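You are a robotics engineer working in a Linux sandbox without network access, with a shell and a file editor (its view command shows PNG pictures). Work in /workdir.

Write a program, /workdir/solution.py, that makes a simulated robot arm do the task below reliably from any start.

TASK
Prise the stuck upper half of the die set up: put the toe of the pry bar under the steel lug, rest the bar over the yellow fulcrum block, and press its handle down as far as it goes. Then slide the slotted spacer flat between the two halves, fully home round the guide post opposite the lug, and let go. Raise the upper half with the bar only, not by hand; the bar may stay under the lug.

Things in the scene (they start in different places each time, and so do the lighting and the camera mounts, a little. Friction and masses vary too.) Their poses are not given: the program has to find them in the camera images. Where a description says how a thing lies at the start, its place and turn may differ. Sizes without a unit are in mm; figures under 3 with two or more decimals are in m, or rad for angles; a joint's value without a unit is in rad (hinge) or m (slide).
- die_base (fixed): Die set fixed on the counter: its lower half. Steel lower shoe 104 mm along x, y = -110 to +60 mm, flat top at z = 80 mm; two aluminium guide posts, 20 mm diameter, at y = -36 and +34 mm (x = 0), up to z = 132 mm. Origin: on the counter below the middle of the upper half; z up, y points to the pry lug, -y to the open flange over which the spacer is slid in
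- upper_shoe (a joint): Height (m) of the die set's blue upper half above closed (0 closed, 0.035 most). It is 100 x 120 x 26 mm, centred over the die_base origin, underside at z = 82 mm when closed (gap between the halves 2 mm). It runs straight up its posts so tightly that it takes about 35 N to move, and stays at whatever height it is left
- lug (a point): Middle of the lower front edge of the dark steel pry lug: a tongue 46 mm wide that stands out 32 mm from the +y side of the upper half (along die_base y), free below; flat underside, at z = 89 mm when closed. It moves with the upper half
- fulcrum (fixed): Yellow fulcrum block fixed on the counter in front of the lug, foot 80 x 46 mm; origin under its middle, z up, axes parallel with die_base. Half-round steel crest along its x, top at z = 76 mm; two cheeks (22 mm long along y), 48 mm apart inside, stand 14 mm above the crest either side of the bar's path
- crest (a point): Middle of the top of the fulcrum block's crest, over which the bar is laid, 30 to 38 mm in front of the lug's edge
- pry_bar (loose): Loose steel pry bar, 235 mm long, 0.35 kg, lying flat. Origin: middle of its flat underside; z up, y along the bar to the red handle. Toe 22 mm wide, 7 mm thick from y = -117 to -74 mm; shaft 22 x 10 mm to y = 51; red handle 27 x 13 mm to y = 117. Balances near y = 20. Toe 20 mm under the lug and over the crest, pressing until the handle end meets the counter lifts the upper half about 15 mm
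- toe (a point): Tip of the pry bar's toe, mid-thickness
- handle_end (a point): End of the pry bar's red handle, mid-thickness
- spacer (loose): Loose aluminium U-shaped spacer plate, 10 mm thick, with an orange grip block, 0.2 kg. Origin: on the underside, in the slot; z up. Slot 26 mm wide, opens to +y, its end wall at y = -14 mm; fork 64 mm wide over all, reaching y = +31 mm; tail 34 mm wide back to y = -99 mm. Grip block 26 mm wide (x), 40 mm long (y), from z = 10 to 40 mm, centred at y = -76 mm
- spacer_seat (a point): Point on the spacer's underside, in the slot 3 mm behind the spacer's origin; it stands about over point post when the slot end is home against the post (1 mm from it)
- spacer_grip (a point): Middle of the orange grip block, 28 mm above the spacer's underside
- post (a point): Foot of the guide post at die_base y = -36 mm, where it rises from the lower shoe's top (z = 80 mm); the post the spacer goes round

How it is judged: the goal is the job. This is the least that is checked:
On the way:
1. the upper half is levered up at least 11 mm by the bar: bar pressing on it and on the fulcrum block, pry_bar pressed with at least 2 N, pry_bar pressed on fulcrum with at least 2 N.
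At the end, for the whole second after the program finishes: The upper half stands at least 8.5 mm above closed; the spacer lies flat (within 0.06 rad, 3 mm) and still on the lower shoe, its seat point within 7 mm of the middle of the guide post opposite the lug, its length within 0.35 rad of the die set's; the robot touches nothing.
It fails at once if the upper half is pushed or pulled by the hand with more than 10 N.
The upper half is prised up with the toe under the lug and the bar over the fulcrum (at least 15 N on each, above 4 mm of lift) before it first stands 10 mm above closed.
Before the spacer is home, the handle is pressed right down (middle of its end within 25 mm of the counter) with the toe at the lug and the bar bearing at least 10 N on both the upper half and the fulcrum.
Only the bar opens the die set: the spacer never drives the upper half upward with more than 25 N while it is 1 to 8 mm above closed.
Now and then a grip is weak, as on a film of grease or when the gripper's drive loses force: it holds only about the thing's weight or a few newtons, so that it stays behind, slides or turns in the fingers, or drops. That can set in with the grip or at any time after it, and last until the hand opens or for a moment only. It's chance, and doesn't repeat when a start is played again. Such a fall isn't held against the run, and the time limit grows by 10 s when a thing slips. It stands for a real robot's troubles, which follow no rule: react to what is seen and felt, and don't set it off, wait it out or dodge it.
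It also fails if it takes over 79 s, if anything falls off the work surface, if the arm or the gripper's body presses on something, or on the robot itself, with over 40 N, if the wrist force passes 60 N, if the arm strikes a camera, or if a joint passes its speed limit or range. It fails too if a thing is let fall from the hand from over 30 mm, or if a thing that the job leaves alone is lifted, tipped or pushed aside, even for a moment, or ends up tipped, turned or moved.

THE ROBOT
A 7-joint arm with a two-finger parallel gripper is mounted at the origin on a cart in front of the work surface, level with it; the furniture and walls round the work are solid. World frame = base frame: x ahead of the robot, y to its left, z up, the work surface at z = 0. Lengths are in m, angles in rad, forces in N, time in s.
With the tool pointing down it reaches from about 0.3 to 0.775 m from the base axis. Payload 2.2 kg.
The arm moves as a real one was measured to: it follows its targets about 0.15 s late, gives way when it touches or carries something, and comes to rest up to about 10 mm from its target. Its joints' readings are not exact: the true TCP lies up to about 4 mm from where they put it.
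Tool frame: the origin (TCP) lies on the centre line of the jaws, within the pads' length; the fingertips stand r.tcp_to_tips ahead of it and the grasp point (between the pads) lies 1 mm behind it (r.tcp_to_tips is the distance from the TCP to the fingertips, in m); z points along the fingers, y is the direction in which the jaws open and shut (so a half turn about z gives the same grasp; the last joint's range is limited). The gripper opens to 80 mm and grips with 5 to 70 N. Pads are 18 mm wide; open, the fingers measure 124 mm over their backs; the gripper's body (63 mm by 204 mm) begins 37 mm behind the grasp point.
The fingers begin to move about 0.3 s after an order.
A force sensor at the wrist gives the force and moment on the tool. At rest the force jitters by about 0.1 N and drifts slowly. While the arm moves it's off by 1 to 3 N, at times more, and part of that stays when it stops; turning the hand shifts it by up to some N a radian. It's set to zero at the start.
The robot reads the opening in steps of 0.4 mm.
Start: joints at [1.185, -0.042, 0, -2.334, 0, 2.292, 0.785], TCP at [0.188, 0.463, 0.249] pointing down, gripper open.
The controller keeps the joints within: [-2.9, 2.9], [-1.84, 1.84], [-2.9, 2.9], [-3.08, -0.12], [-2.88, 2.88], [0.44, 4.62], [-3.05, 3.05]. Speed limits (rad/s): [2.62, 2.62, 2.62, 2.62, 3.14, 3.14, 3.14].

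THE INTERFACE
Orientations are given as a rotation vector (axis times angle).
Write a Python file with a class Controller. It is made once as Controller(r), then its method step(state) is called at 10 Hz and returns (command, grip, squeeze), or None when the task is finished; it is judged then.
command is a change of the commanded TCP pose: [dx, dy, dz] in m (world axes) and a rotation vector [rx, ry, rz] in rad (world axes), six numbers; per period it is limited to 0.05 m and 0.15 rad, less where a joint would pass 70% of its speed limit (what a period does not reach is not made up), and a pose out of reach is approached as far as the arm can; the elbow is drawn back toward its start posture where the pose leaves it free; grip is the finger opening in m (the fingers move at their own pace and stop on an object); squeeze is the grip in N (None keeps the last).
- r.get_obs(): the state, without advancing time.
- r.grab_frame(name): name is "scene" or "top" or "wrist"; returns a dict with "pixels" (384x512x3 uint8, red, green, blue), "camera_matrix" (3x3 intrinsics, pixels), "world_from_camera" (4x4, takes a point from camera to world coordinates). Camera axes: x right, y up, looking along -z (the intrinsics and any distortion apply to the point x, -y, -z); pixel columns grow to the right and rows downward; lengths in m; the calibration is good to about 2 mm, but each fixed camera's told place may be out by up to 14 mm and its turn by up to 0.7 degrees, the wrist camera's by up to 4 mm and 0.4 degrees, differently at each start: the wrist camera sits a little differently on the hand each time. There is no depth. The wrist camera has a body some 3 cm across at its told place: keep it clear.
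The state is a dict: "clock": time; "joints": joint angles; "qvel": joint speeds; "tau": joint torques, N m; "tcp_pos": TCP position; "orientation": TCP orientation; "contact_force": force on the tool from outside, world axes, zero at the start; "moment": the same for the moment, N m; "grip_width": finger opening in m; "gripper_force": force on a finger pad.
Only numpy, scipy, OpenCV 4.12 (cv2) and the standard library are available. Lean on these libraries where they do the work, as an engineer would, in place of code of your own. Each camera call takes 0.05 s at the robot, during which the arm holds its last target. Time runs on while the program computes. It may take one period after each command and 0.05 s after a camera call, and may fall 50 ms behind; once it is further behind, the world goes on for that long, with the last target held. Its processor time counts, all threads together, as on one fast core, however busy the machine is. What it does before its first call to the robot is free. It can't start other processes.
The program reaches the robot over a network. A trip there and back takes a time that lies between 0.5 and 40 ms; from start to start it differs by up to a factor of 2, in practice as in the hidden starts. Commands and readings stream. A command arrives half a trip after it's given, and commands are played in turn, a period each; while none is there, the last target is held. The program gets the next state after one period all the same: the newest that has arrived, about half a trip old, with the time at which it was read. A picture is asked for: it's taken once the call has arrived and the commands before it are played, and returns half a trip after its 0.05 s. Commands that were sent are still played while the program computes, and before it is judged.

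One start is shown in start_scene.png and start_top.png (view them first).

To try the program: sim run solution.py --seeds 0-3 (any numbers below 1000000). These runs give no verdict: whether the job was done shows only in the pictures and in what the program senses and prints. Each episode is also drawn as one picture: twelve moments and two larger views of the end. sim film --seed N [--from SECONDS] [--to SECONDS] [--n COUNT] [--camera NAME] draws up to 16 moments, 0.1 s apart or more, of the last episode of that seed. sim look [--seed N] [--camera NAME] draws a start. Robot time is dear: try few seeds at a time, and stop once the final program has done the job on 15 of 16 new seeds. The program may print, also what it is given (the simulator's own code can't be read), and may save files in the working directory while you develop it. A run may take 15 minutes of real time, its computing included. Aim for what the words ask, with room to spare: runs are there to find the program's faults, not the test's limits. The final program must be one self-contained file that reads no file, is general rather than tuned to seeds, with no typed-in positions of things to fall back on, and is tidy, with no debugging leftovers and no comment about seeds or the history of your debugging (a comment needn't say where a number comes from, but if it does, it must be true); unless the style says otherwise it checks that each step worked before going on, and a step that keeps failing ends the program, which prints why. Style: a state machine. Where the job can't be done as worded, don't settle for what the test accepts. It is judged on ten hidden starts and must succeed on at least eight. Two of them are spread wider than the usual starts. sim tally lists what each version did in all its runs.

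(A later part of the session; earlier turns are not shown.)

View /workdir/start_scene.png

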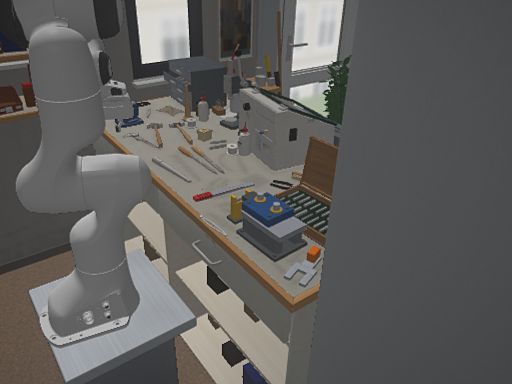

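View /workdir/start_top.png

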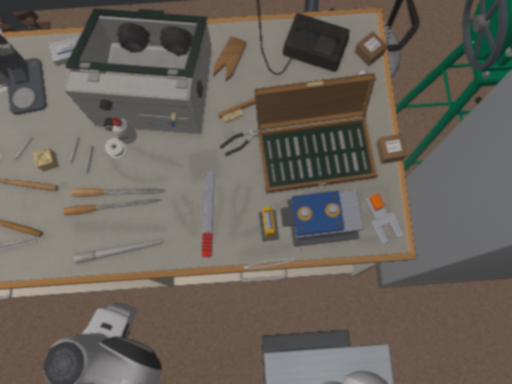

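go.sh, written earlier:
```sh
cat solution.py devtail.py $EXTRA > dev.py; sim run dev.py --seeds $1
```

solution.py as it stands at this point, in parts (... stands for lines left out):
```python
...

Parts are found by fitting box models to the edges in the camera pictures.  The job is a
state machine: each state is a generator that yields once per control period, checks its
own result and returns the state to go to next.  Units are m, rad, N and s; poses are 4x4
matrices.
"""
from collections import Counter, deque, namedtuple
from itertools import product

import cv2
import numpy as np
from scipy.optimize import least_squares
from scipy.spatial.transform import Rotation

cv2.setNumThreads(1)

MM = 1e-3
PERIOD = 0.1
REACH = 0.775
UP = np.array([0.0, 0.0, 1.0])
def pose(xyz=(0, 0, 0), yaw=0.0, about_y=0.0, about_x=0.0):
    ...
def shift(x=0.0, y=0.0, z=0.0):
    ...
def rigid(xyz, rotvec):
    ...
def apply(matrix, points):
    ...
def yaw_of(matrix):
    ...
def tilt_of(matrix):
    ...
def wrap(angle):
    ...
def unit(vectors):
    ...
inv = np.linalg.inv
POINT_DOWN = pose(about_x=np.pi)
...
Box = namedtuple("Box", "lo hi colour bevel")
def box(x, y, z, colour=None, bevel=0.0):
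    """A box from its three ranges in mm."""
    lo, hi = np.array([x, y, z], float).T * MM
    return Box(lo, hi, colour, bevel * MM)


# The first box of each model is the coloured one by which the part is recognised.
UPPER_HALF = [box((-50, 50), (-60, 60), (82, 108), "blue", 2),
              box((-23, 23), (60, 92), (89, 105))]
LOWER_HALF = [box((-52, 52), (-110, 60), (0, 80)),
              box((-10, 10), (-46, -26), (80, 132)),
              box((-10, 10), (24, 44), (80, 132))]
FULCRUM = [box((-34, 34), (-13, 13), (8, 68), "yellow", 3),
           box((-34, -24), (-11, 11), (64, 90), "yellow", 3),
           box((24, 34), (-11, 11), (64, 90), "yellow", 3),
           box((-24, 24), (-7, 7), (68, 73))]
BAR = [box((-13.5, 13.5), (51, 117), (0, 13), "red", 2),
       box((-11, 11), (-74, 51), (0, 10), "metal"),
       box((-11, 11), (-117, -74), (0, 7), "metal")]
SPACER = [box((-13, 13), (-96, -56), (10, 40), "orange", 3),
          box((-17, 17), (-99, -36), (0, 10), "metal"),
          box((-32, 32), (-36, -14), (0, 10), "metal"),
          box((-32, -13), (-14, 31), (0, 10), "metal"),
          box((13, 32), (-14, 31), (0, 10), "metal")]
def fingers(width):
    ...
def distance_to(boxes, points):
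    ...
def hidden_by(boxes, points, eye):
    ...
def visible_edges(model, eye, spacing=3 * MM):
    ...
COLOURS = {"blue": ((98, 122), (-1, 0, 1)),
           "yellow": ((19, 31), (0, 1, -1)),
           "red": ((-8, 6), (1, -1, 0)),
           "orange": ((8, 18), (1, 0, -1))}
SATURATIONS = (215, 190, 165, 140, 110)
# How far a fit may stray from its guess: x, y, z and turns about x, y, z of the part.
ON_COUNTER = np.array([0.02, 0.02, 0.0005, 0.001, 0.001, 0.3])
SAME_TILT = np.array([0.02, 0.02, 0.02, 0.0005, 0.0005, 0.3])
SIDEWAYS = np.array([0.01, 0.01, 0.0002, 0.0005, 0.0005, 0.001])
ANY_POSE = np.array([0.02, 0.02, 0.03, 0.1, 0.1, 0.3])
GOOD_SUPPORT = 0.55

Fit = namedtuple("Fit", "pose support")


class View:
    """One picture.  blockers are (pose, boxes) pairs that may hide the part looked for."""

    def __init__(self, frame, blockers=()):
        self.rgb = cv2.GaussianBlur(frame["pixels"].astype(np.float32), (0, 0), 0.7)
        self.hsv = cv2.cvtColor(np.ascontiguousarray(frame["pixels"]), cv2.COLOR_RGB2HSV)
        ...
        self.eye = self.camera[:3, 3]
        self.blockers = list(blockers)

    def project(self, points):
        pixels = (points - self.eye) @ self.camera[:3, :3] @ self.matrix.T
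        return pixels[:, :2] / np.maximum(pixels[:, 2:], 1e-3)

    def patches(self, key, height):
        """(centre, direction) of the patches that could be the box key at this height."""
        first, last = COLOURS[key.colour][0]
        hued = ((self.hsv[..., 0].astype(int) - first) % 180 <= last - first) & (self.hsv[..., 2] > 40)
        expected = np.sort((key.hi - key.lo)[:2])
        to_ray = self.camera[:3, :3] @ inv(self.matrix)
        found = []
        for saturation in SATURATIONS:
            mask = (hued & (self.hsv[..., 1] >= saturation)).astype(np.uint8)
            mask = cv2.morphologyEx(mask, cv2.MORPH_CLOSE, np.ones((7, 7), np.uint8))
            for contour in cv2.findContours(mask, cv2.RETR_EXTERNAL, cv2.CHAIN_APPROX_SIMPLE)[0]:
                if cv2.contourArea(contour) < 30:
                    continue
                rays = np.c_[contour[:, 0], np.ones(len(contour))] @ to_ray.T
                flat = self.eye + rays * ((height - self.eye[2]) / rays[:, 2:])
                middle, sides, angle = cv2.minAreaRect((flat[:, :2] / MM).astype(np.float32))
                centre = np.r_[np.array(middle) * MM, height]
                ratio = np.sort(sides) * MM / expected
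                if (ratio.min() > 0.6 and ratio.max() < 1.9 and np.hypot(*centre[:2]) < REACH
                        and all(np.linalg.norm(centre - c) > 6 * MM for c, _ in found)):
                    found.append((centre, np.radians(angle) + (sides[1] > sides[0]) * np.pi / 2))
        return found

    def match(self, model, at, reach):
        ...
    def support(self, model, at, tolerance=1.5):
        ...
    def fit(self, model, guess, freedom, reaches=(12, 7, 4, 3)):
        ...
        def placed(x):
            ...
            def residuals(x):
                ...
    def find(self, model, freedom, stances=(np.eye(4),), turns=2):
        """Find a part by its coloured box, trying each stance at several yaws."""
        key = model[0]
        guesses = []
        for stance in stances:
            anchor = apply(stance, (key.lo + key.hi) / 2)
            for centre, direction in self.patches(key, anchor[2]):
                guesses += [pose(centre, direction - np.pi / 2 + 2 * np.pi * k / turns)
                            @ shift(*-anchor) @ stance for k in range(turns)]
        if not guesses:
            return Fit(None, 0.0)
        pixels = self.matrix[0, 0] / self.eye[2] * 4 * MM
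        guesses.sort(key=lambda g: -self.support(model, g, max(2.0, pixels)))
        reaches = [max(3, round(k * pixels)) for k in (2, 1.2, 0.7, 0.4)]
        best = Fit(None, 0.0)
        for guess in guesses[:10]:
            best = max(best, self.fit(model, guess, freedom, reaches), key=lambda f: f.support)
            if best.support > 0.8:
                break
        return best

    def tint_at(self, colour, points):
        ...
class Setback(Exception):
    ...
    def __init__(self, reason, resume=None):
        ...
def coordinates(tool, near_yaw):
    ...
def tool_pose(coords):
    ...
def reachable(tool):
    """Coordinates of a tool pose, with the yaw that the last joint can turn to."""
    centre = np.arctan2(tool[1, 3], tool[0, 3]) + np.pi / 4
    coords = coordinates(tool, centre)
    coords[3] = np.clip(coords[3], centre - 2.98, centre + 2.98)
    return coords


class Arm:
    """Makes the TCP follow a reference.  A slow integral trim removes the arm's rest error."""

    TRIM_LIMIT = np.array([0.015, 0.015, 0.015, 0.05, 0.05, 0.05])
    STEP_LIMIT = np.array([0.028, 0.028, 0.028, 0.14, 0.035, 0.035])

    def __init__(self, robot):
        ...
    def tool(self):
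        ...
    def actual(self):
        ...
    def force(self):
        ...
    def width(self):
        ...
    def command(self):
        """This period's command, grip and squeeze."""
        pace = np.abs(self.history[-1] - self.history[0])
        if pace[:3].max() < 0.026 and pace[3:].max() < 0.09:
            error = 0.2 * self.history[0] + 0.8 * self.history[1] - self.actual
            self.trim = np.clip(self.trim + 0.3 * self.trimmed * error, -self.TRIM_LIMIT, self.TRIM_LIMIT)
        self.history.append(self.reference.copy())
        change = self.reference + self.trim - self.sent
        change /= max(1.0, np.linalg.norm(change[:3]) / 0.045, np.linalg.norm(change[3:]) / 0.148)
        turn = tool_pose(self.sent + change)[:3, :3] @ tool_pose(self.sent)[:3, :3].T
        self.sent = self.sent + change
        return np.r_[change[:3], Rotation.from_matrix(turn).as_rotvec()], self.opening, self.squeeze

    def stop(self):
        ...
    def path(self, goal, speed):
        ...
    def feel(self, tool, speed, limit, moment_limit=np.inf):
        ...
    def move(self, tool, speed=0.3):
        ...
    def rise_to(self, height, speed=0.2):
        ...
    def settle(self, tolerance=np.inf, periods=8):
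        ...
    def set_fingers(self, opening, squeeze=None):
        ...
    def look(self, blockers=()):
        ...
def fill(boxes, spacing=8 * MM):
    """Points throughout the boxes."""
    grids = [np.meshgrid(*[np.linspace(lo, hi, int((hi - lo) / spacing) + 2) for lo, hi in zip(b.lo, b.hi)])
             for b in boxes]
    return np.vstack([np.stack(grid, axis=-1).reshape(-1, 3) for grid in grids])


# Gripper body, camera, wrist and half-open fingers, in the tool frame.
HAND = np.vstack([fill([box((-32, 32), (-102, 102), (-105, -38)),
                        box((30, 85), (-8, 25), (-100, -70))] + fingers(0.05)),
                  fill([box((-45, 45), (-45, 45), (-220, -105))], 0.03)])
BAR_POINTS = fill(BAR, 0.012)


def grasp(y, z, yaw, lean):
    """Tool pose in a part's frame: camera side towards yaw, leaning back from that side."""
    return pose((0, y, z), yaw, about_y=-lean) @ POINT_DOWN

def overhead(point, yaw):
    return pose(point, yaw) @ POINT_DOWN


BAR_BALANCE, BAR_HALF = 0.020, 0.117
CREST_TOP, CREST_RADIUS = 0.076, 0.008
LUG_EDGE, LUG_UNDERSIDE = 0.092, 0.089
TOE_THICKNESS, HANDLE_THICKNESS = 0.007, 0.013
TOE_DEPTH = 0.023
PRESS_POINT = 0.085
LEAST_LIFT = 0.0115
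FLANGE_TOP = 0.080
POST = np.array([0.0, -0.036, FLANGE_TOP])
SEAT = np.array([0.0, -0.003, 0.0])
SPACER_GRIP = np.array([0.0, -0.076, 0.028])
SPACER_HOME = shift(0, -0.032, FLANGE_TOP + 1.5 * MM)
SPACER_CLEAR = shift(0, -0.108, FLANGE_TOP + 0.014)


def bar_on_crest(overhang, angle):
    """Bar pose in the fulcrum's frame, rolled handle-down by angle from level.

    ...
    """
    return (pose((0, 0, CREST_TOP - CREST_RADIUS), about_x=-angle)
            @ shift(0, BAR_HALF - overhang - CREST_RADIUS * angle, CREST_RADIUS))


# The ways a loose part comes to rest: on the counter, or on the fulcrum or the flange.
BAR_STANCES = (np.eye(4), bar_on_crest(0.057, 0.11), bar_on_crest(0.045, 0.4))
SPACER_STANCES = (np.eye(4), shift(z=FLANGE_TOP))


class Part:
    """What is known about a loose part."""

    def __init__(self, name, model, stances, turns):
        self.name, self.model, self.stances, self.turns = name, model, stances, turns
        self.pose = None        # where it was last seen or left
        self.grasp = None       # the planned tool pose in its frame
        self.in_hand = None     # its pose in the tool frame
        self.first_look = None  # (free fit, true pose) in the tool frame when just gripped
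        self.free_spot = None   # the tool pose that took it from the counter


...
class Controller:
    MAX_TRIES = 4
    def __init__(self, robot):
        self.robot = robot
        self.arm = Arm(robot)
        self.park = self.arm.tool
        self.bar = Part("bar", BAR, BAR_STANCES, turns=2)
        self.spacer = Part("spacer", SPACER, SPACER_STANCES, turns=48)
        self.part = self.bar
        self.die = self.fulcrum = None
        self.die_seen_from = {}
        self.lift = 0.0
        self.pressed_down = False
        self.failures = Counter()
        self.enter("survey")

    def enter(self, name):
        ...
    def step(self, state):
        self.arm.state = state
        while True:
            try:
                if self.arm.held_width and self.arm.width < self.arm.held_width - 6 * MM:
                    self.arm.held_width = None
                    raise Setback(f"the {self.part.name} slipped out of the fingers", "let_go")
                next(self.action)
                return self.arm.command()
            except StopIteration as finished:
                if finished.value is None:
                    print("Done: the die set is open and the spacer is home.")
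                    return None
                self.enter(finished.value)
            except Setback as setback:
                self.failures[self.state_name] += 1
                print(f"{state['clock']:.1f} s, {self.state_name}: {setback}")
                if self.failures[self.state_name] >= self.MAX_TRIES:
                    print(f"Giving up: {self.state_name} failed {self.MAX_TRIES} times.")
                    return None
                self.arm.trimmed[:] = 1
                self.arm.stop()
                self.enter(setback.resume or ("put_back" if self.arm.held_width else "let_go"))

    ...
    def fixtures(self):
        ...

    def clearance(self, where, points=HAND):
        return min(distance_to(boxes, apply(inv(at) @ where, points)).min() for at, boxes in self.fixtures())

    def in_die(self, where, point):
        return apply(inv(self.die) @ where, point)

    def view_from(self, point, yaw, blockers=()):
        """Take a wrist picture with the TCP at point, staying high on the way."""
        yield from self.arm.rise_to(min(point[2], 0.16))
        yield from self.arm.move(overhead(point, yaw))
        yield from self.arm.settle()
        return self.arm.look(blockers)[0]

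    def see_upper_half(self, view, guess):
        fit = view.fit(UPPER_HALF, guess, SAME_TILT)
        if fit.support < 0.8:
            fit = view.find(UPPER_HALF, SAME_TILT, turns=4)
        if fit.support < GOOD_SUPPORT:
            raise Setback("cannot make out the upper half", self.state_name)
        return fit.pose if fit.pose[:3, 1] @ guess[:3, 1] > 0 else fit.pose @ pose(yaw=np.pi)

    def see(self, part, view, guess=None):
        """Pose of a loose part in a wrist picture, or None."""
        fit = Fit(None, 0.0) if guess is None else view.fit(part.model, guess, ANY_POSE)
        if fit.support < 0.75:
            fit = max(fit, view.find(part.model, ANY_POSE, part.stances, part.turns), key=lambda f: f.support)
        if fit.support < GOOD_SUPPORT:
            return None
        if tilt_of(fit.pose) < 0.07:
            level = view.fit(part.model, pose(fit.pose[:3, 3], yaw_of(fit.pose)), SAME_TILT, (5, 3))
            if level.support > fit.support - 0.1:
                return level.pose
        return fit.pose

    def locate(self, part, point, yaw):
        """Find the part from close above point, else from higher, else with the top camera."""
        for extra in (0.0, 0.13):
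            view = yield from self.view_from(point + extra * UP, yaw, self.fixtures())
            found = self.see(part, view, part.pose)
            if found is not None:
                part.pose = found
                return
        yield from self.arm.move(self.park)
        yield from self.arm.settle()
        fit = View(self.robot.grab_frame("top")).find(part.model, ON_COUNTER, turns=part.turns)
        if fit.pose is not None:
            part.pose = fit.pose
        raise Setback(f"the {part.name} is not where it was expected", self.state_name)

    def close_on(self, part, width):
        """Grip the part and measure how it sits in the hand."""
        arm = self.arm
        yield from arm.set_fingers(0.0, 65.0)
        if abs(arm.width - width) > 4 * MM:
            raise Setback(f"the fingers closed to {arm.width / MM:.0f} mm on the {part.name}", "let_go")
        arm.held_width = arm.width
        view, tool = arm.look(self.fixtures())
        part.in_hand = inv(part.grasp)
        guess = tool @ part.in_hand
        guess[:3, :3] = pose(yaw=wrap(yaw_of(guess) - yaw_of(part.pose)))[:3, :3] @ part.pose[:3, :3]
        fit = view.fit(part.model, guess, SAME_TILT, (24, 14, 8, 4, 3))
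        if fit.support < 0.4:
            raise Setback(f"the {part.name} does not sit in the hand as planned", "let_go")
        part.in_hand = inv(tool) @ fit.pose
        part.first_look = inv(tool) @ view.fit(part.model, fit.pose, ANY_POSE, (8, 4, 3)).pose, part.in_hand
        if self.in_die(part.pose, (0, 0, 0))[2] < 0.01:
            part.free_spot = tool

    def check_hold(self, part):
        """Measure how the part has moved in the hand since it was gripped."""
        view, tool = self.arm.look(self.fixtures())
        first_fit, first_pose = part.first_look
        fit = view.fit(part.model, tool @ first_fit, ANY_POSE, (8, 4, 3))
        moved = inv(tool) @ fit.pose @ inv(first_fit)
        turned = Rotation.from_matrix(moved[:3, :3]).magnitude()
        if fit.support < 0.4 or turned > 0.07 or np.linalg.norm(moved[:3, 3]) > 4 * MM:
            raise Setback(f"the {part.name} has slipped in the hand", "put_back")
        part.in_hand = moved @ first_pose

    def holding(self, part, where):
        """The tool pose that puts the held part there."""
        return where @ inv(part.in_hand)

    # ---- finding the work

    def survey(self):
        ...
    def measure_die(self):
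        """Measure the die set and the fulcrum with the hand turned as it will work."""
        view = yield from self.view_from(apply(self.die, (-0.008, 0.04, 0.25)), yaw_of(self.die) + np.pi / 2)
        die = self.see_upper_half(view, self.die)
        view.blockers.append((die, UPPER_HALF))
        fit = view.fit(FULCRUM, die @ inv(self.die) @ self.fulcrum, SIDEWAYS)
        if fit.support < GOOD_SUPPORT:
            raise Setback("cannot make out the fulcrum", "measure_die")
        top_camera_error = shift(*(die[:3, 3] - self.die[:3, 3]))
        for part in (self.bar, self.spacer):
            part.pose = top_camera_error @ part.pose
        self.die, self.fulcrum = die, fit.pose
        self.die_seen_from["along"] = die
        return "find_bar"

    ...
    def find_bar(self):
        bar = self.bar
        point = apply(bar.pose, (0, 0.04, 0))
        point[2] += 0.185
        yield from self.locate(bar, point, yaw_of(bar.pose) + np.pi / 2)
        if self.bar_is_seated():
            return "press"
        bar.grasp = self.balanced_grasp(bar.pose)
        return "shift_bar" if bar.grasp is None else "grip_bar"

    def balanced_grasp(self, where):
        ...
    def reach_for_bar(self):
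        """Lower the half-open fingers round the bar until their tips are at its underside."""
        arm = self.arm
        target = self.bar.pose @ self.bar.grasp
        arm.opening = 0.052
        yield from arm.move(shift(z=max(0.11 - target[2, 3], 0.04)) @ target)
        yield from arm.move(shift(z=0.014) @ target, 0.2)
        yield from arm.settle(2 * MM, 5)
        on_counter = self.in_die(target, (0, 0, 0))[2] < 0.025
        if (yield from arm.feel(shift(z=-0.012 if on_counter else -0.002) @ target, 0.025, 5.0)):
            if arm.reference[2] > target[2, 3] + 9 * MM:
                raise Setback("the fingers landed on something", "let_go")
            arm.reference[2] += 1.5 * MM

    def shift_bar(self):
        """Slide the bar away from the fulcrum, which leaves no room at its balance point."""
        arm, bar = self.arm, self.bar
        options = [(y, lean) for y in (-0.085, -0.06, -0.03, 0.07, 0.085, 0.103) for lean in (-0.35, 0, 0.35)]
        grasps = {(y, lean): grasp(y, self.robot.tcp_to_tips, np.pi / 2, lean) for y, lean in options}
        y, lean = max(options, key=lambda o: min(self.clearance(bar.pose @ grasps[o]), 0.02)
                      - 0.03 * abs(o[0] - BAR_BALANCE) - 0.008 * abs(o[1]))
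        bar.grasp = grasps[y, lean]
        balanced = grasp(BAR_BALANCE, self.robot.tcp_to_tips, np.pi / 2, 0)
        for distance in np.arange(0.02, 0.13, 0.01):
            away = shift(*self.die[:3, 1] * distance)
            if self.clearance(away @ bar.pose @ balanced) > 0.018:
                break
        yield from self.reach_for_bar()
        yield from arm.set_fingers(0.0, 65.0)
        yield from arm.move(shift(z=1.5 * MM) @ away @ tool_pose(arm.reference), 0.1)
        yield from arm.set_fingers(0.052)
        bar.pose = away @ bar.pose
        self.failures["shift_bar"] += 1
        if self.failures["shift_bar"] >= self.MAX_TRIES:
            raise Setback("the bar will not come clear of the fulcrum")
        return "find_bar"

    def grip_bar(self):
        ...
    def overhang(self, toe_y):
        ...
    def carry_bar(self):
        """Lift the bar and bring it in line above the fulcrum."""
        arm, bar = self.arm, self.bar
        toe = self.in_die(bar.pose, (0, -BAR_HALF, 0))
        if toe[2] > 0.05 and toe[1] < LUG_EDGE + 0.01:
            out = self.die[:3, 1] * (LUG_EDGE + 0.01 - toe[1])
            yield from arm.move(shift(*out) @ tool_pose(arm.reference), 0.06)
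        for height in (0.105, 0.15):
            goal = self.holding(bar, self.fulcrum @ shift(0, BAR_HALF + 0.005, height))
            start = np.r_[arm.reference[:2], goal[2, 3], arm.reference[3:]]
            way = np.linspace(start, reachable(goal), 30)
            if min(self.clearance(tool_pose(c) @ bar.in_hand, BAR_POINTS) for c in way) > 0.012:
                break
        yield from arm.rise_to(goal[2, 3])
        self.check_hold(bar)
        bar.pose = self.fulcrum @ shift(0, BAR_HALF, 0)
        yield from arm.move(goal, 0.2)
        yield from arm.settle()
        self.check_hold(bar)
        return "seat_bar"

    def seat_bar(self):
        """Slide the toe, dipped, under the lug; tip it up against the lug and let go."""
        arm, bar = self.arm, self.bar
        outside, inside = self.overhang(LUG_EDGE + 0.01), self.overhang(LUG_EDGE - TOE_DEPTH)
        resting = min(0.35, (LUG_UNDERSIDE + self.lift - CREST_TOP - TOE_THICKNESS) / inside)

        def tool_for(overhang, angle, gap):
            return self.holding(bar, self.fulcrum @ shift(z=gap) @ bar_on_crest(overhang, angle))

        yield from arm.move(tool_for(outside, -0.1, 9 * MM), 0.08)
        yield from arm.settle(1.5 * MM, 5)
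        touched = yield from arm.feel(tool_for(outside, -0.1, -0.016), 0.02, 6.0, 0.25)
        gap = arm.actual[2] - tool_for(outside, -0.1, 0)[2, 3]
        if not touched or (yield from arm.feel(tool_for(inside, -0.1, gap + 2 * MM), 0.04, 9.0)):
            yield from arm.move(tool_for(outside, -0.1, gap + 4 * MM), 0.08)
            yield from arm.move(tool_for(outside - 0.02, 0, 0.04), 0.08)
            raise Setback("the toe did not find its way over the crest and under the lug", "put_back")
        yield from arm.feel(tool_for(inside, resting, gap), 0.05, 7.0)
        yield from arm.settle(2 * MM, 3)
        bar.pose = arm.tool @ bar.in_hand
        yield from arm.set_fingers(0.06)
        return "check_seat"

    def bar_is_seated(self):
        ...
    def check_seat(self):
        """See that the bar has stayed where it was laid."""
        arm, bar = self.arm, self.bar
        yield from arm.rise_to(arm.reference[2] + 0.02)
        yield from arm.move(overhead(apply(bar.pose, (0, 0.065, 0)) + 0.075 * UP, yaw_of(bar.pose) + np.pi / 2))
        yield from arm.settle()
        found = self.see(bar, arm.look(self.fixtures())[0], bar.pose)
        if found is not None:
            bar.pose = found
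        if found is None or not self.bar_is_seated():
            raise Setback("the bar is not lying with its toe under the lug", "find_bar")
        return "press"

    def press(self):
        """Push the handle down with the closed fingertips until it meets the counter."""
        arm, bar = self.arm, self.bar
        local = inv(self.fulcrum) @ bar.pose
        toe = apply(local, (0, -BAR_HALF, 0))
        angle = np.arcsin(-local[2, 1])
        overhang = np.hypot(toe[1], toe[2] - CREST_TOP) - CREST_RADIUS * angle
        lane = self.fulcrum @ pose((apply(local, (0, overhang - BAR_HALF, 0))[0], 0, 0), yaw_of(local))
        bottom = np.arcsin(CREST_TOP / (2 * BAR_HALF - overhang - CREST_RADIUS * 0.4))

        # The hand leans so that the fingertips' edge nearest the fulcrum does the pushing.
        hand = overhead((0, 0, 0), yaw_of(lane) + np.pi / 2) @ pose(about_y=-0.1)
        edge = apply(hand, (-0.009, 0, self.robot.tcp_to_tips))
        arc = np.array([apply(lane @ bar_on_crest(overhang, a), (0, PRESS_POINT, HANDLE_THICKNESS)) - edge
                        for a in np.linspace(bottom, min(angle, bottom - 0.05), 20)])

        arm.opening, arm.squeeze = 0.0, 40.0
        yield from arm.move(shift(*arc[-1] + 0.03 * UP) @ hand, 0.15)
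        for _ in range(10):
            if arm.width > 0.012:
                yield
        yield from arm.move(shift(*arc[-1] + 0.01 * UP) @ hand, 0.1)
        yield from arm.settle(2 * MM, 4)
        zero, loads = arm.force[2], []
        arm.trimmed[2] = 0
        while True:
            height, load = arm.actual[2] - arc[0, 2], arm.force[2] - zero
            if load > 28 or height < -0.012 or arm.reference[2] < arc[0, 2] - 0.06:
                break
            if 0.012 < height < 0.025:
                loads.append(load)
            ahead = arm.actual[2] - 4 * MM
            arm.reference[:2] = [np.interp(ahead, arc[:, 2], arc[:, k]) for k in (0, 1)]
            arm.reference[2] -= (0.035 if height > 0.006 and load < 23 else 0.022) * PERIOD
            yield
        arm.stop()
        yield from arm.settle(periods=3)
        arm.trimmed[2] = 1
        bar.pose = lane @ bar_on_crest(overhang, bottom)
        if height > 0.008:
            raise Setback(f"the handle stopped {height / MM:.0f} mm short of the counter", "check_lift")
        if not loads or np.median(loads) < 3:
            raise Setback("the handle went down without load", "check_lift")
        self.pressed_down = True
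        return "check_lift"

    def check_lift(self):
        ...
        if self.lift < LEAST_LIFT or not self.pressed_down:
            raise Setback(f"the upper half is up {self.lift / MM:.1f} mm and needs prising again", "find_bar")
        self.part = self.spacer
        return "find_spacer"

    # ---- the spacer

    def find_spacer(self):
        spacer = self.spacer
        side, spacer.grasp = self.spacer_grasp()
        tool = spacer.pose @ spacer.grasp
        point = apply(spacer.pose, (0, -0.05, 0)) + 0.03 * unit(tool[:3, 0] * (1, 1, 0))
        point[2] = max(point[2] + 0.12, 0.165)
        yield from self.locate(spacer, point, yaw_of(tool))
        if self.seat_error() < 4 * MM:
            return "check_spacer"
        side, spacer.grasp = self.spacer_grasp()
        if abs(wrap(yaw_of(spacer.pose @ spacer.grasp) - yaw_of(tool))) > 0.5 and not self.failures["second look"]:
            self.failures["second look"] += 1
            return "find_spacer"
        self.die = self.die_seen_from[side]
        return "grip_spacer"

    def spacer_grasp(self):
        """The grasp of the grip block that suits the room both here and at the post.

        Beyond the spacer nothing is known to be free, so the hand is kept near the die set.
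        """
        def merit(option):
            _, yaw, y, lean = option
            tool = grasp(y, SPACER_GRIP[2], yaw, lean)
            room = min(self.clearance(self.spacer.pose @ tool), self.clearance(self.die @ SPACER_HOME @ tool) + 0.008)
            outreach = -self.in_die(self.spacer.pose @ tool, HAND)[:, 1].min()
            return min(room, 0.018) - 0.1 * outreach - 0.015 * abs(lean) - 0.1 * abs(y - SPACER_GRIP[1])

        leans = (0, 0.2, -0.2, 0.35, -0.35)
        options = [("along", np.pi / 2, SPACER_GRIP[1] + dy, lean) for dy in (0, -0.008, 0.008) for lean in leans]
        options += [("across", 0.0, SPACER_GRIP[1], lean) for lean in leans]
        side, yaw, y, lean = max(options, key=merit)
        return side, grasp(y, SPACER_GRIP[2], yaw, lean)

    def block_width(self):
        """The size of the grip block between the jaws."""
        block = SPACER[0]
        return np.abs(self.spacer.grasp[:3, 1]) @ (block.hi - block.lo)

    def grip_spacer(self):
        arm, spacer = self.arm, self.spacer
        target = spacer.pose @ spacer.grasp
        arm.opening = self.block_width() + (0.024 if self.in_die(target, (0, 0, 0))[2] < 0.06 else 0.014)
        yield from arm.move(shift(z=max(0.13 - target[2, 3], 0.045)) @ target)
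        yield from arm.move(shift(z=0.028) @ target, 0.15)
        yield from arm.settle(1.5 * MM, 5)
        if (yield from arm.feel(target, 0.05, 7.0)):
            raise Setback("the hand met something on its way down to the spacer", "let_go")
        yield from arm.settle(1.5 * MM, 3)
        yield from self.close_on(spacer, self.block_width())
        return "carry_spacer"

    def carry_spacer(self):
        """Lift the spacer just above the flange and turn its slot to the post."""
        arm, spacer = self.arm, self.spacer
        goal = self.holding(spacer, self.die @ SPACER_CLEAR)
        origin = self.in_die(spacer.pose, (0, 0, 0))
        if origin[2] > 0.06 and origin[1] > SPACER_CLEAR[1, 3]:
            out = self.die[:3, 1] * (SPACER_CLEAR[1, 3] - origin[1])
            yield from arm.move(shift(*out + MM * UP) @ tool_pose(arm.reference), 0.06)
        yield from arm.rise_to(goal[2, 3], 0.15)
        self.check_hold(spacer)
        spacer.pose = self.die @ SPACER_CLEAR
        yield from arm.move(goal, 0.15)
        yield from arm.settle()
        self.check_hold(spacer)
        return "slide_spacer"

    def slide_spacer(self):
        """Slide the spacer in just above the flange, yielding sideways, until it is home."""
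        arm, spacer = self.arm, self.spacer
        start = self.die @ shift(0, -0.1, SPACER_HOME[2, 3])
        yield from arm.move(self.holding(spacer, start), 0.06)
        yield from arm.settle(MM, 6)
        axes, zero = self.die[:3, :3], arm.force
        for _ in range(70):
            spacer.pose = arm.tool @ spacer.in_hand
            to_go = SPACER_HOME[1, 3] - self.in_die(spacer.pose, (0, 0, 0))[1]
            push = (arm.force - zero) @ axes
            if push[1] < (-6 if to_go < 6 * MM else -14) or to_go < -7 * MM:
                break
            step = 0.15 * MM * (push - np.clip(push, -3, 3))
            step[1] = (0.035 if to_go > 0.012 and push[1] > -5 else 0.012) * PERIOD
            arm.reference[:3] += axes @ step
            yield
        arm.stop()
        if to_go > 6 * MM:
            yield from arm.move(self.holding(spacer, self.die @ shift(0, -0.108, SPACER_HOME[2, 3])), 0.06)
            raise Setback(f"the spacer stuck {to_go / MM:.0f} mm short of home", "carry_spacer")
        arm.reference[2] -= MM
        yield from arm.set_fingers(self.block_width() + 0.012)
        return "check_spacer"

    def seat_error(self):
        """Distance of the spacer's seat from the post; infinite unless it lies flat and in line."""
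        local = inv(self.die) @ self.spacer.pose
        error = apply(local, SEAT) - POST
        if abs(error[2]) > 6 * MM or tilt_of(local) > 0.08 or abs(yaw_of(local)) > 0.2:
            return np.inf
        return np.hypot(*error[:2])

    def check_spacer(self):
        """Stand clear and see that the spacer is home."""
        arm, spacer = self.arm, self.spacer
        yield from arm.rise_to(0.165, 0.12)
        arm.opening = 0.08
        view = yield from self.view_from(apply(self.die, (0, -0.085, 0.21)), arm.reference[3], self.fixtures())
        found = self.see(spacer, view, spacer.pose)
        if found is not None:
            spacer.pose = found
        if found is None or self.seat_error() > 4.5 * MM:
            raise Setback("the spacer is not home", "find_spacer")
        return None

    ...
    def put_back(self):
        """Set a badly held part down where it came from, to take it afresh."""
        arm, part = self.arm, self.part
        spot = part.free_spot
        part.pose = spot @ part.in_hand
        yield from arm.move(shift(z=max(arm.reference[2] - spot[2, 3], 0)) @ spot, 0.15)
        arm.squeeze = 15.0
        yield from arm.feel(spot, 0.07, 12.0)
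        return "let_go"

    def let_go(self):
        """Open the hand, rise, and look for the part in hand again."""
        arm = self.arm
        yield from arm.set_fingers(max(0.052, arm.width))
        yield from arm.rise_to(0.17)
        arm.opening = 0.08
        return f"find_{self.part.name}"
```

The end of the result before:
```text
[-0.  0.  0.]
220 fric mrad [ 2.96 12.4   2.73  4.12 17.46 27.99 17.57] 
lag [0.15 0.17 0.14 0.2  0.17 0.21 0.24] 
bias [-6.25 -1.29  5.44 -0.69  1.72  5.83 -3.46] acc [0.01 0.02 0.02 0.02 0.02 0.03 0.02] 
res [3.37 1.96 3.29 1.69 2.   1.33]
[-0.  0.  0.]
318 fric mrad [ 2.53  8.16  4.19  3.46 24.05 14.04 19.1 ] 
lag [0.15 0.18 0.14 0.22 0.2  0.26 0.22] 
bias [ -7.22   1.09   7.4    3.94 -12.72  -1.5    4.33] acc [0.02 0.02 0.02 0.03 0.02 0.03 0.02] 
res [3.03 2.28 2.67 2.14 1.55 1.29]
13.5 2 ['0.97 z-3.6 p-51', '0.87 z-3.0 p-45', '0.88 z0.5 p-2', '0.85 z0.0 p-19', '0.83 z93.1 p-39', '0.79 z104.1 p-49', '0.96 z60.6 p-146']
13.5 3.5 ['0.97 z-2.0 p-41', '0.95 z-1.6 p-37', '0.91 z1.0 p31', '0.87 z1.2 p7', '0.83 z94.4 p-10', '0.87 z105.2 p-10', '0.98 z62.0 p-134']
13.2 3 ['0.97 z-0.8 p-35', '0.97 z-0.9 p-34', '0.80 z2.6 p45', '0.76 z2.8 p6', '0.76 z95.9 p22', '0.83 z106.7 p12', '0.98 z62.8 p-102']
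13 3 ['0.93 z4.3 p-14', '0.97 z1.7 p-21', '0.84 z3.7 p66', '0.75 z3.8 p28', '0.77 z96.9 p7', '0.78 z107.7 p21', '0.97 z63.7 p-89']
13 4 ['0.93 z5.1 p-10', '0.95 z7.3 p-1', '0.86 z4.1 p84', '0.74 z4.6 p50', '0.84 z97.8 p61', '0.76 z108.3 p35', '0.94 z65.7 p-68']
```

```bash
cd /workdir; cat > ed.py <<'E'
s=open('solution.py').read()
def R(a,b):
    global s
    assert s.count(a)==1,(s.count(a),a); s=s.replace(a,b)
def B(a,b,new):
    global s
    i=s.index(a); j=s.index(b,i) if b else len(s); s=s[:i]+new+s[j:]
def W(): open('solution.py','w').write(s)
E
python3 - <<'E'
from ed import *
R('box((-13.5, 13.5), (51, 117), (0, 13), "red", 2)','box((-13.2, 13.2), (51, 117), (0, 13), "red", 3)')
R('A slow integral trim removes the arm\'s rest error.','PI feedback makes up for the joints\' friction.')
B('        pace = np.abs','        change /= max','''        pace = np.abs(self.history[-1] - self.history[0])
        error = np.zeros(6)
        if pace[:3].max() < 0.026 and pace[3:].max() < 0.09:
            expected = 0.2 * self.history[0] + 0.8 * self.history[1]
            error = np.clip(self.corrected * (expected - self.actual), -self.TRIM_LIMIT / 2, self.TRIM_LIMIT / 2)
            self.trim = np.clip(self.trim + 0.28 * error, -self.TRIM_LIMIT, self.TRIM_LIMIT)
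        self.history.append(self.reference.copy())
        change = self.reference + self.trim + 0.55 * error - self.sent
''')
import ed
ed.s=ed.s.replace('.trimmed','.corrected')
B('# Gripper body, camera','BAR_POINTS','''# Gripper body, camera and wrist, then with the half-open fingers, in the tool frame.
BODY = np.vstack([fill([box((-32, 32), (-102, 102), (-105, -38)), box((30, 85), (-8, 25), (-100, -70))]),
                  fill([box((-45, 45), (-45, 45), (-220, -105))], 0.03)])
HAND = np.vstack([BODY, fill(fingers(0.05))])
''')
R("TOE_DEPTH = 0.023","TOE_DEPTH = 0.022")
R("-0.076, 0.028])","-0.076, 0.032])")
R("FLANGE_TOP + 1.5 * MM)","FLANGE_TOP)")
R("        self.first_look = None  # (free fit, true pose) in the tool frame when just gripped\n","")
R('''                    self.arm.held_width = None
                    raise Setback(f"the {self.part.name} slipped out of the fingers", "let_go")
''','''                    self.note_drop(self.part)
''')
R("        self.pressed_down = False\n","        self.bar_shifted = self.pressed_down = False\n")
B("    def see_upper_half","    def locate",'''    def see_upper_half(self, view, guess):
        """Pose of the upper half in a wrist picture."""
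        view.blockers.append((guess, LOWER_HALF[1:]))
        fit = view.fit(UPPER_HALF, guess, SAME_TILT, (20, 12, 7, 4, 3))
        if fit.support < 0.85:
            rough = view.find(UPPER_HALF, SAME_TILT, [shift(z=guess[2, 3])]).pose
            if rough is not None:
                half_turn = np.pi * (rough[:3, 1] @ guess[:3, 1] < 0)
                fit = max(fit, view.fit(UPPER_HALF, rough @ pose(yaw=half_turn), SAME_TILT), key=BY_SUPPORT)
        if fit.support < 0.7:
            raise Setback("cannot make out the upper half", self.state_name)
        return fit.pose

    def see(self, part, view):
        """Update a loose part's pose from a wrist picture; False if it is not in it."""
        fit = view.fit(part.model, part.pose, ANY_POSE)
        if fit.support < 0.75 or not view.shows(part.model[0], fit.pose):
            other = view.find(part.model, ANY_POSE, part.stances, part.turns)
            if other.support > fit.support or not view.shows(part.model[0], fit.pose):
                fit = other
        if fit.support < GOOD_SUPPORT:
            return False
        part.pose = fit.pose
        # A slight tilt is fitting noise, except for the bar when it is up on the fulcrum.
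        if tilt_of(fit.pose) < 0.12 and (part is self.spacer or self.height_of(fit.pose) < 0.02):
            key = shift(*(part.model[0].lo + part.model[0].hi) / 2)
            level = pose((fit.pose @ key)[:3, 3], yaw_of(fit.pose)) @ inv(key)
            part.pose = view.fit(part.model, level, SAME_TILT, (7, 4, 3)).pose
        return True

''')
R('''            found = self.see(part, view, part.pose)
            if found is not None:
                part.pose = found
                return
''','''            if self.see(part, view):
                return
''')
R('''    def view_from(''','''    def height_of(self, where):
        """Height above the counter."""
        return where[2, 3] - self.die[2, 3]

    def view_from(''')
B("        part.in_hand = inv(part.grasp)\n","    def holding(",'''        guess = tool @ inv(part.grasp)
        guess[:3, :3] = pose(yaw=yaw_of(guess) - yaw_of(part.pose))[:3, :3] @ part.pose[:3, :3]
        fit = view.fit(part.model, guess, SAME_TILT, (24, 14, 8, 4, 3))
        if fit.support < 0.45:
            raise Setback(f"the {part.name} does not sit in the hand as planned", "let_go")
        part.in_hand = inv(tool) @ fit.pose
        arm.held_width = arm.width
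        if part.free_spot is None or self.height_of(part.pose) < 0.01:
            part.free_spot = tool

    def check_hold(self, part):
        """See that the part has not moved in the hand since it was gripped."""
        view, tool = self.arm.look(self.fixtures())
        expected = tool @ part.in_hand
        fit = view.fit(part.model, expected, ANY_POSE, (10, 6, 3))
        points = view.match(part.model, expected, 3)[0]
        moved = view.project(apply(fit.pose, points)) - view.project(apply(expected, points))
        if fit.support < 0.45 or np.linalg.norm(moved, axis=1).mean() > 7:
            raise Setback(f"the {part.name} has slipped in the hand", "put_back")

    def note_drop(self, part):
        """The fingers have closed on nothing: expect the part on the counter below them."""
        self.arm.held_width = None
        last = self.arm.tool @ part.in_hand
        part.pose = pose((*last[:2, 3], self.die[2, 3]), yaw_of(last))
        raise Setback(f"the {part.name} slipped out of the fingers", "let_go")

    def draw_out(self, part):
        """If the held part reaches under the upper half or its lug, pull it straight out."""
        held = self.arm.tool @ part.in_hand
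        if part is self.bar:
            tip = self.in_die(held, (0, -BAR_HALF, 0))
            pull = max(0.0, LUG_EDGE + 0.01 - tip[1])
        else:
            tip = self.in_die(held, (0, 0, 0))
            pull = min(0.0, SPACER_CLEAR[1, 3] - tip[1])
        if pull and abs(tip[0]) < 0.05 and 0.05 < tip[2] < 0.115:
            yield from self.arm.move(shift(*self.die[:3, 1] * pull + MM * UP) @ tool_pose(self.arm.reference), 0.06)

''')
R("        arm.held_width = arm.width\n        view, tool","        view, tool")
R('''        if self.in_die(target, (0, 0, 0))[2] < 0.06 else''','') if 0 else None
ed.s=ed.s.replace("self.in_die(target, (0, 0, 0))[2]","self.height_of(target)").replace("key=lambda f: f.support","key=BY_SUPPORT")
R('Fit = namedtuple("Fit", "pose support")\n','Fit = namedtuple("Fit", "pose support")\nBY_SUPPORT = attrgetter("support")\n')
R("from itertools import product\n","from itertools import product\nfrom operator import attrgetter\n")
R('''    def patches(''','''    def shows(self, part_box, at):
        """Whether the middle of a box lies within the picture."""
        pixel = self.project(apply(at, [(part_box.lo + part_box.hi) / 2]))[0]
        return bool(np.all(pixel > 0) and np.all(pixel < self.rgb.shape[1::-1]))

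    def patches(''')
R('''        return "shift_bar" if bar.grasp is None else "grip_bar"
''','''        if bar.grasp is None and self.bar_shifted:
            raise Setback("the bar is still too near the fulcrum", "shift_bar")
        return "shift_bar" if bar.grasp is None else "grip_bar"
''')
B('        self.failures["shift_bar"] += 1','        return "find_bar"','        self.bar_shifted = True\n')
B("        toe = self.in_die(bar.pose, (0, -BAR_HALF, 0))\n        if toe[2] > 0.05","        for height in","        yield from self.draw_out(bar)\n")
R("        bar.pose = self.fulcrum @ shift(0, BAR_HALF, 0)\n","")
B("        found = self.see(bar, arm.look",'            raise Setback("the bar is not lying',"        if not (self.see(bar, arm.look(self.fixtures())[0]) and self.bar_is_seated()):\n")
R('''        angle = np.arcsin(-local[2, 1])
''','''        handle = apply(local, (0, PRESS_POINT, 0))
        angle = np.arctan2(CREST_TOP - handle[2], handle[1])
''')
B("    def find_spacer","    def block_width",'''    def find_spacer(self):
        """Measure the spacer with the hand turned as it will grip."""
        spacer = self.spacer
        side, spacer.grasp = self.spacer_grasp()
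        for _ in range(2):
            yaw = yaw_of(spacer.pose @ spacer.grasp)
            point = apply(spacer.pose, (0, -0.05, 0)) + 0.01 * pose(yaw=yaw)[:3, 0]
            point[2] = max(point[2] + 0.12, 0.17)
            yield from self.locate(spacer, point, yaw)
            side, spacer.grasp = self.spacer_grasp()
            if abs(wrap(yaw_of(spacer.pose @ spacer.grasp) - yaw)) < 0.5:
                break
        self.die = self.die_seen_from[side]
        return "check_spacer" if self.seat_error() < 3 * MM else "grip_spacer"

    def spacer_grasp(self):
        """The grasp of the grip block that suits the room both here and at the post.

        Beyond the spacer nothing is known to be free, so the hand is kept near the die set.
        """
        def merit(option):
            side, y, lean, tool = option
            room = min(self.clearance(self.spacer.pose @ tool), 0.015)
            cramped_at_post = max(0.008 - self.clearance(self.die @ SPACER_HOME @ tool, BODY), 0)
            outreach = -self.in_die(self.spacer.pose @ tool, BODY)[:, 1].min()
            return (room - 2 * cramped_at_post - 0.12 * outreach - 0.015 * abs(lean) - 0.15 * abs(y)
                    + 2 * MM * (side == "along"))

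        sides = (("along", np.pi / 2, (0, -0.008, 0.008)), ("across", 0.0, (0,)))
        options = [(side, y, lean, grasp(SPACER_GRIP[1] + y, SPACER_GRIP[2], yaw, lean))
                   for side, yaw, offsets in sides for y in offsets for lean in (0, 0.2, -0.2, 0.35, -0.35)]
        side, _, _, tool = max(options, key=merit)
        return side, tool

''')
B("        origin = self.in_die(spacer.pose, (0, 0, 0))\n        if origin[2]","        yield from arm.rise_to(goal[2, 3], 0.15)","        yield from self.draw_out(spacer)\n")
R("        spacer.pose = self.die @ SPACER_CLEAR\n","")
B("    def slide_spacer","    def seat_error",'''    def slide_spacer(self):
        """Slide the spacer in at mid-gap, settling it on the flange as it nears home."""
        arm, spacer = self.arm, self.spacer
        hover = np.clip(0.55 * (self.lift + CLOSED_GAP - SPACER_THICKNESS), 2 * MM, 6 * MM)
        start = self.die @ shift(0, -0.102, FLANGE_TOP + hover)
        yield from arm.move(self.holding(spacer, start), 0.06)
        yield from arm.settle(periods=3)
        axes, zero = self.die[:3, :3], arm.force
        patience = 15
        for _ in range(90):
            spacer.pose = arm.tool @ spacer.in_hand
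            off_line, to_go, _ = SPACER_HOME[:3, 3] - self.in_die(spacer.pose, (0, 0, 0))
            push = (arm.force - zero) @ axes
            if push[1] < (-5.5 if to_go < 5 * MM else -13) or to_go < -6 * MM:
                break
            # Yield to the post and the flange rather than fight them.
            step = 0.2 * MM * (push - np.clip(push, -3, 3))
            arm.corrected[2] = push[2] < 2.5
            if to_go > FORK_MEETS_POST:
                waiting = to_go < FORK_MEETS_POST + 0.014 and abs(off_line) > 1.5 * MM and patience > 0
                patience -= waiting
                step[1] = (0.004 if waiting else 0.02) * PERIOD
            else:
                step[1] = (0.035 if to_go > 0.022 and push[1] > -5 else 0.015) * PERIOD
            if to_go < 0.03 and hover > MM and push[2] < 2.5:
                hover -= 0.6 * MM
                step[2] -= 0.6 * MM
            arm.reference[:3] += axes @ step
            yield
        arm.stop()
        arm.corrected[:] = 1
        if to_go > 5 * MM:
            raise Setback(f"the spacer stuck {to_go / MM:.0f} mm short of home", "carry_spacer")
        # A finger may be close to the upper half: unload first, and open only a little.
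        arm.trim[:3] -= 3 * MM * axes[:, 1]
        yield from arm.set_fingers(self.block_width() + 6 * MM)
        return "check_spacer"

''')
R("POST = np.array","CLOSED_GAP, SPACER_THICKNESS = 0.002, 0.010\nFORK_MEETS_POST = 0.043  # travel that is left when the fork's tips reach the post\nPOST = np.array")
R("        yield from arm.rise_to(0.165, 0.12)\n","        yield from arm.rise_to(arm.reference[2] + 0.018, 0.04)\n        yield from arm.rise_to(0.165, 0.12)\n")
B("        found = self.see(spacer, view",'            raise Setback("the spacer is not home',"        if not self.see(spacer, view) or self.seat_error() > 4.5 * MM:\n")
R("        part.pose = spot @ part.in_hand\n","        part.pose = spot @ part.in_hand\n        yield from self.draw_out(part)\n        yield from arm.rise_to(spot[2, 3] + 0.09)\n")
R('''            yield from arm.move(tool_for(outside, -0.1, gap + 4 * MM), 0.08)
            yield from arm.move(tool_for(outside - 0.02, 0, 0.04), 0.08)
''','')
R("max(0.052, arm.width)","np.clip(arm.width + 6 * MM, 0.046, 0.08)")
W()
E
cat >> devtail.py <<'E'
    def slide_spacer(s):
        g=super().slide_spacer(); rec=[]
        try:
            while True:
                next(g); rec.append(np.r_[s.in_die(s.arm.tool@s.spacer.in_hand,(0,0,0))*1e3,s.arm.force@s.die[:3,:3],s.arm.width*1e3]); yield
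        except StopIteration as e: return e.value
        finally:
            r=np.array(rec); m=(r[:,1]>-77)&(r[:,1]<-65)
            if m.any(): print('   at post: x %.1f..%.1f z %.1f..%.1f'%(r[m,0].min(),r[m,0].max(),r[m,2].min(),r[m,2].max()),'Fmax',np.abs(r[:,3:6]-r[0,3:6]).max(0),'F end',r[-1,3:6]-r[0,3:6])
E
sh go.sh 8,11,7
```

```text
seed 8: ran (32.37 s, 0.11 s of it while the program computed)
  peaks (forces smoothed over 0.04 s; joint_speed as a share of its limit): {'wrist_N': 46.43, 'joint_speed': 0.44}
  printed:
    0.2 survey 
    3.1 measure_die die [476.   77.7  -1.5] [86.3 -0.  -0. ] ful [  0.1 127.8   0. ]
    5.1 find_bar toe [167.8 146.9   3.5] end [-46.1 240.7 -10.3]
    8.5 s, shift_bar: the fingers landed on something
    8.5 shift_bar 
    10.3 let_go 
    /workdir/d/r145272.pkl
    12.7 find_bar toe [168.1 146.8   3.8] end [-46.  239.9 -12.1]
    16.1 s, shift_bar: the fingers landed on something
    16.1 shift_bar 
    17.9 let_go 
    20.3 find_bar toe [168.3 146.8   3.7] end [-45.7 239.9 -13.2]
    23.7 s, shift_bar: the fingers landed on something
    23.7 shift_bar 
    25.5 let_go 
    27.7 find_bar toe [167.2 147.2   4. ] end [-46.8 241.1  -8.1]
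    31.1 s, shift_bar: the fingers landed on something
    Giving up: shift_bar failed 4 times.
    31.1 END seat inf [ -78.1 -258.5    0.2] [1717.7   -0.     0. ]
seed 11: ran (29.37 s, 0.31 s of it while the program computed)
  peaks (forces smoothed over 0.04 s; joint_speed as a share of its limit): {'wrist_N': 23.54, 'joint_speed': 0.34}
  printed:
    0.2 survey 
    3.4 measure_die die [468.3  40.5  -3. ] [-137.8   -0.     0.1] ful [  0.1 132.1  -0. ]
    5.6 find_bar toe [124.7 257.4   3.1] end [-108.   280.3   -7.1]
    8.7 s, grip_bar: the fingers landed on something
    8.7 grip_bar ValueError('matmul: Input operand 1 does not have enough dimensions (has 0, gufunc core with signature (n?,k),(k,m?)->(n?,m?) requires 1)')
    10.5 let_go 
    /workdir/d/r145273.pkl
    12.1 find_bar toe [124.5 256.5   3.9] end [-107.8  280.1  -11.2]
    15.1 s, grip_bar: the fingers landed on something
    15.1 grip_bar ValueError('matmul: Input operand 1 does not have enough dimensions (has 0, gufunc core with signature (n?,k),(k,m?)->(n?,m?) requires 1)')
    16.9 let_go 
    18.6 find_bar toe [124.6 256.7   3.9] end [-107.8  280.   -10.8]
    21.6 s, grip_bar: the fingers landed on something
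    21.6 grip_bar ValueError('matmul: Input operand 1 does not have enough dimensions (has 0, gufunc core with signature (n?,k),(k,m?)->(n?,m?) requires 1)')
    23.4 let_go 
    25.1 find_bar toe [124.6 256.4   3.3] end [-107.8  280.   -10.9]
    28.1 s, grip_bar: the fingers landed on something
    Giving up: grip_bar failed 4 times.
    28.1 END seat inf [   2.1 -253.4    0.3] [-2660.4    -0.      0.1]
seed 7: ran (67.68 s, 0.14 s of it while the program computed)
  peaks (forces smoothed over 0.04 s; joint_speed as a share of its limit): {'wrist_N': 31.27, 'joint_speed': 0.53}
  printed:
    0.2 survey 
    3.4 measure_die die [463.6 -35.2  -0.6] [-76.  -0.  -0.] ful [  0.  131.4   0. ]
    7.0 find_bar toe [127.3 404.6   5.3] end [ 52.  183.    5.3]
    /workdir/d/r145262.pkl
    15.1 grip_bar plan->seen [ 0.3  1.5 -0.9] [128.5  -0.9   2.1] w 22.3
    19.4 carry_bar plan->seen [ 0.3  1.5 -0.9] [128.5  -0.9   2.1] w 22.3
    24.3 seat_bar 
    26.3 s, check_seat: the bar is not lying with its toe under the lug
    26.3 check_seat toe [-15.2  68.4  86. ] end [  7.1 299.8  59.2]
    28.2 find_bar toe [-15.3  69.5  91.6] end [  6.7 299.7  55.8]
    31.9 grip_bar plan->seen [-1.3 -0.5  4.9] [ 7.2  7.9 -3.1] w 21.5
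    34.8 carry_bar plan->seen [-1.3 -0.5  4.9] [ 7.2  7.9 -3.1] w 21.5
    39.0 seat_bar 
    40.6 check_seat toe [ 0.7 69.1 89.7] end [  3.  300.9  57.7]
    45.1 press 
    48.6 check_lift lift 23.0 across-along [0.9 3.6 0. ] [ 0.7 -0.1 -0. ]
    51.1 find_spacer sp [ -34.3 -192.1    2.3] [1628.8   -0.     0.2] grasp [  0. -76.  32.] [ 0.  0. -0.] clr 24
    55.0 grip_spacer plan->seen [0.3 2.2 0.6] [-14.4   0.8   1.4] w 39.7
    58.7 carry_spacer plan->seen [0.3 2.2 0.6] [-14.4   0.8   1.4] w 39.7
       at post: x -0.5..1.1 z 85.3..86.3 Fmax [2.9 7.5 5.9] F end [0.3 0.3 2.4]
    63.9 slide_spacer sp [ -0.4 -32.3  82.3] [-0.  -1.3 -2.4] grasp [  0. -76.  32.] [ 0.  0. -0.] clr 1
    Done: the die set is open and the spacer is home.
    66.3 END seat 1.3 [ -1.3 -33.1  78. ] [ 9.7  0.1 -0. ]
seed 7 drawn, picture: /workdir/pics/film_7_7.png
seed 8 drawn, picture: /workdir/pics/film_7_8.png
seed 11 drawn, picture: /workdir/pics/film_7_11.png
3 run
```

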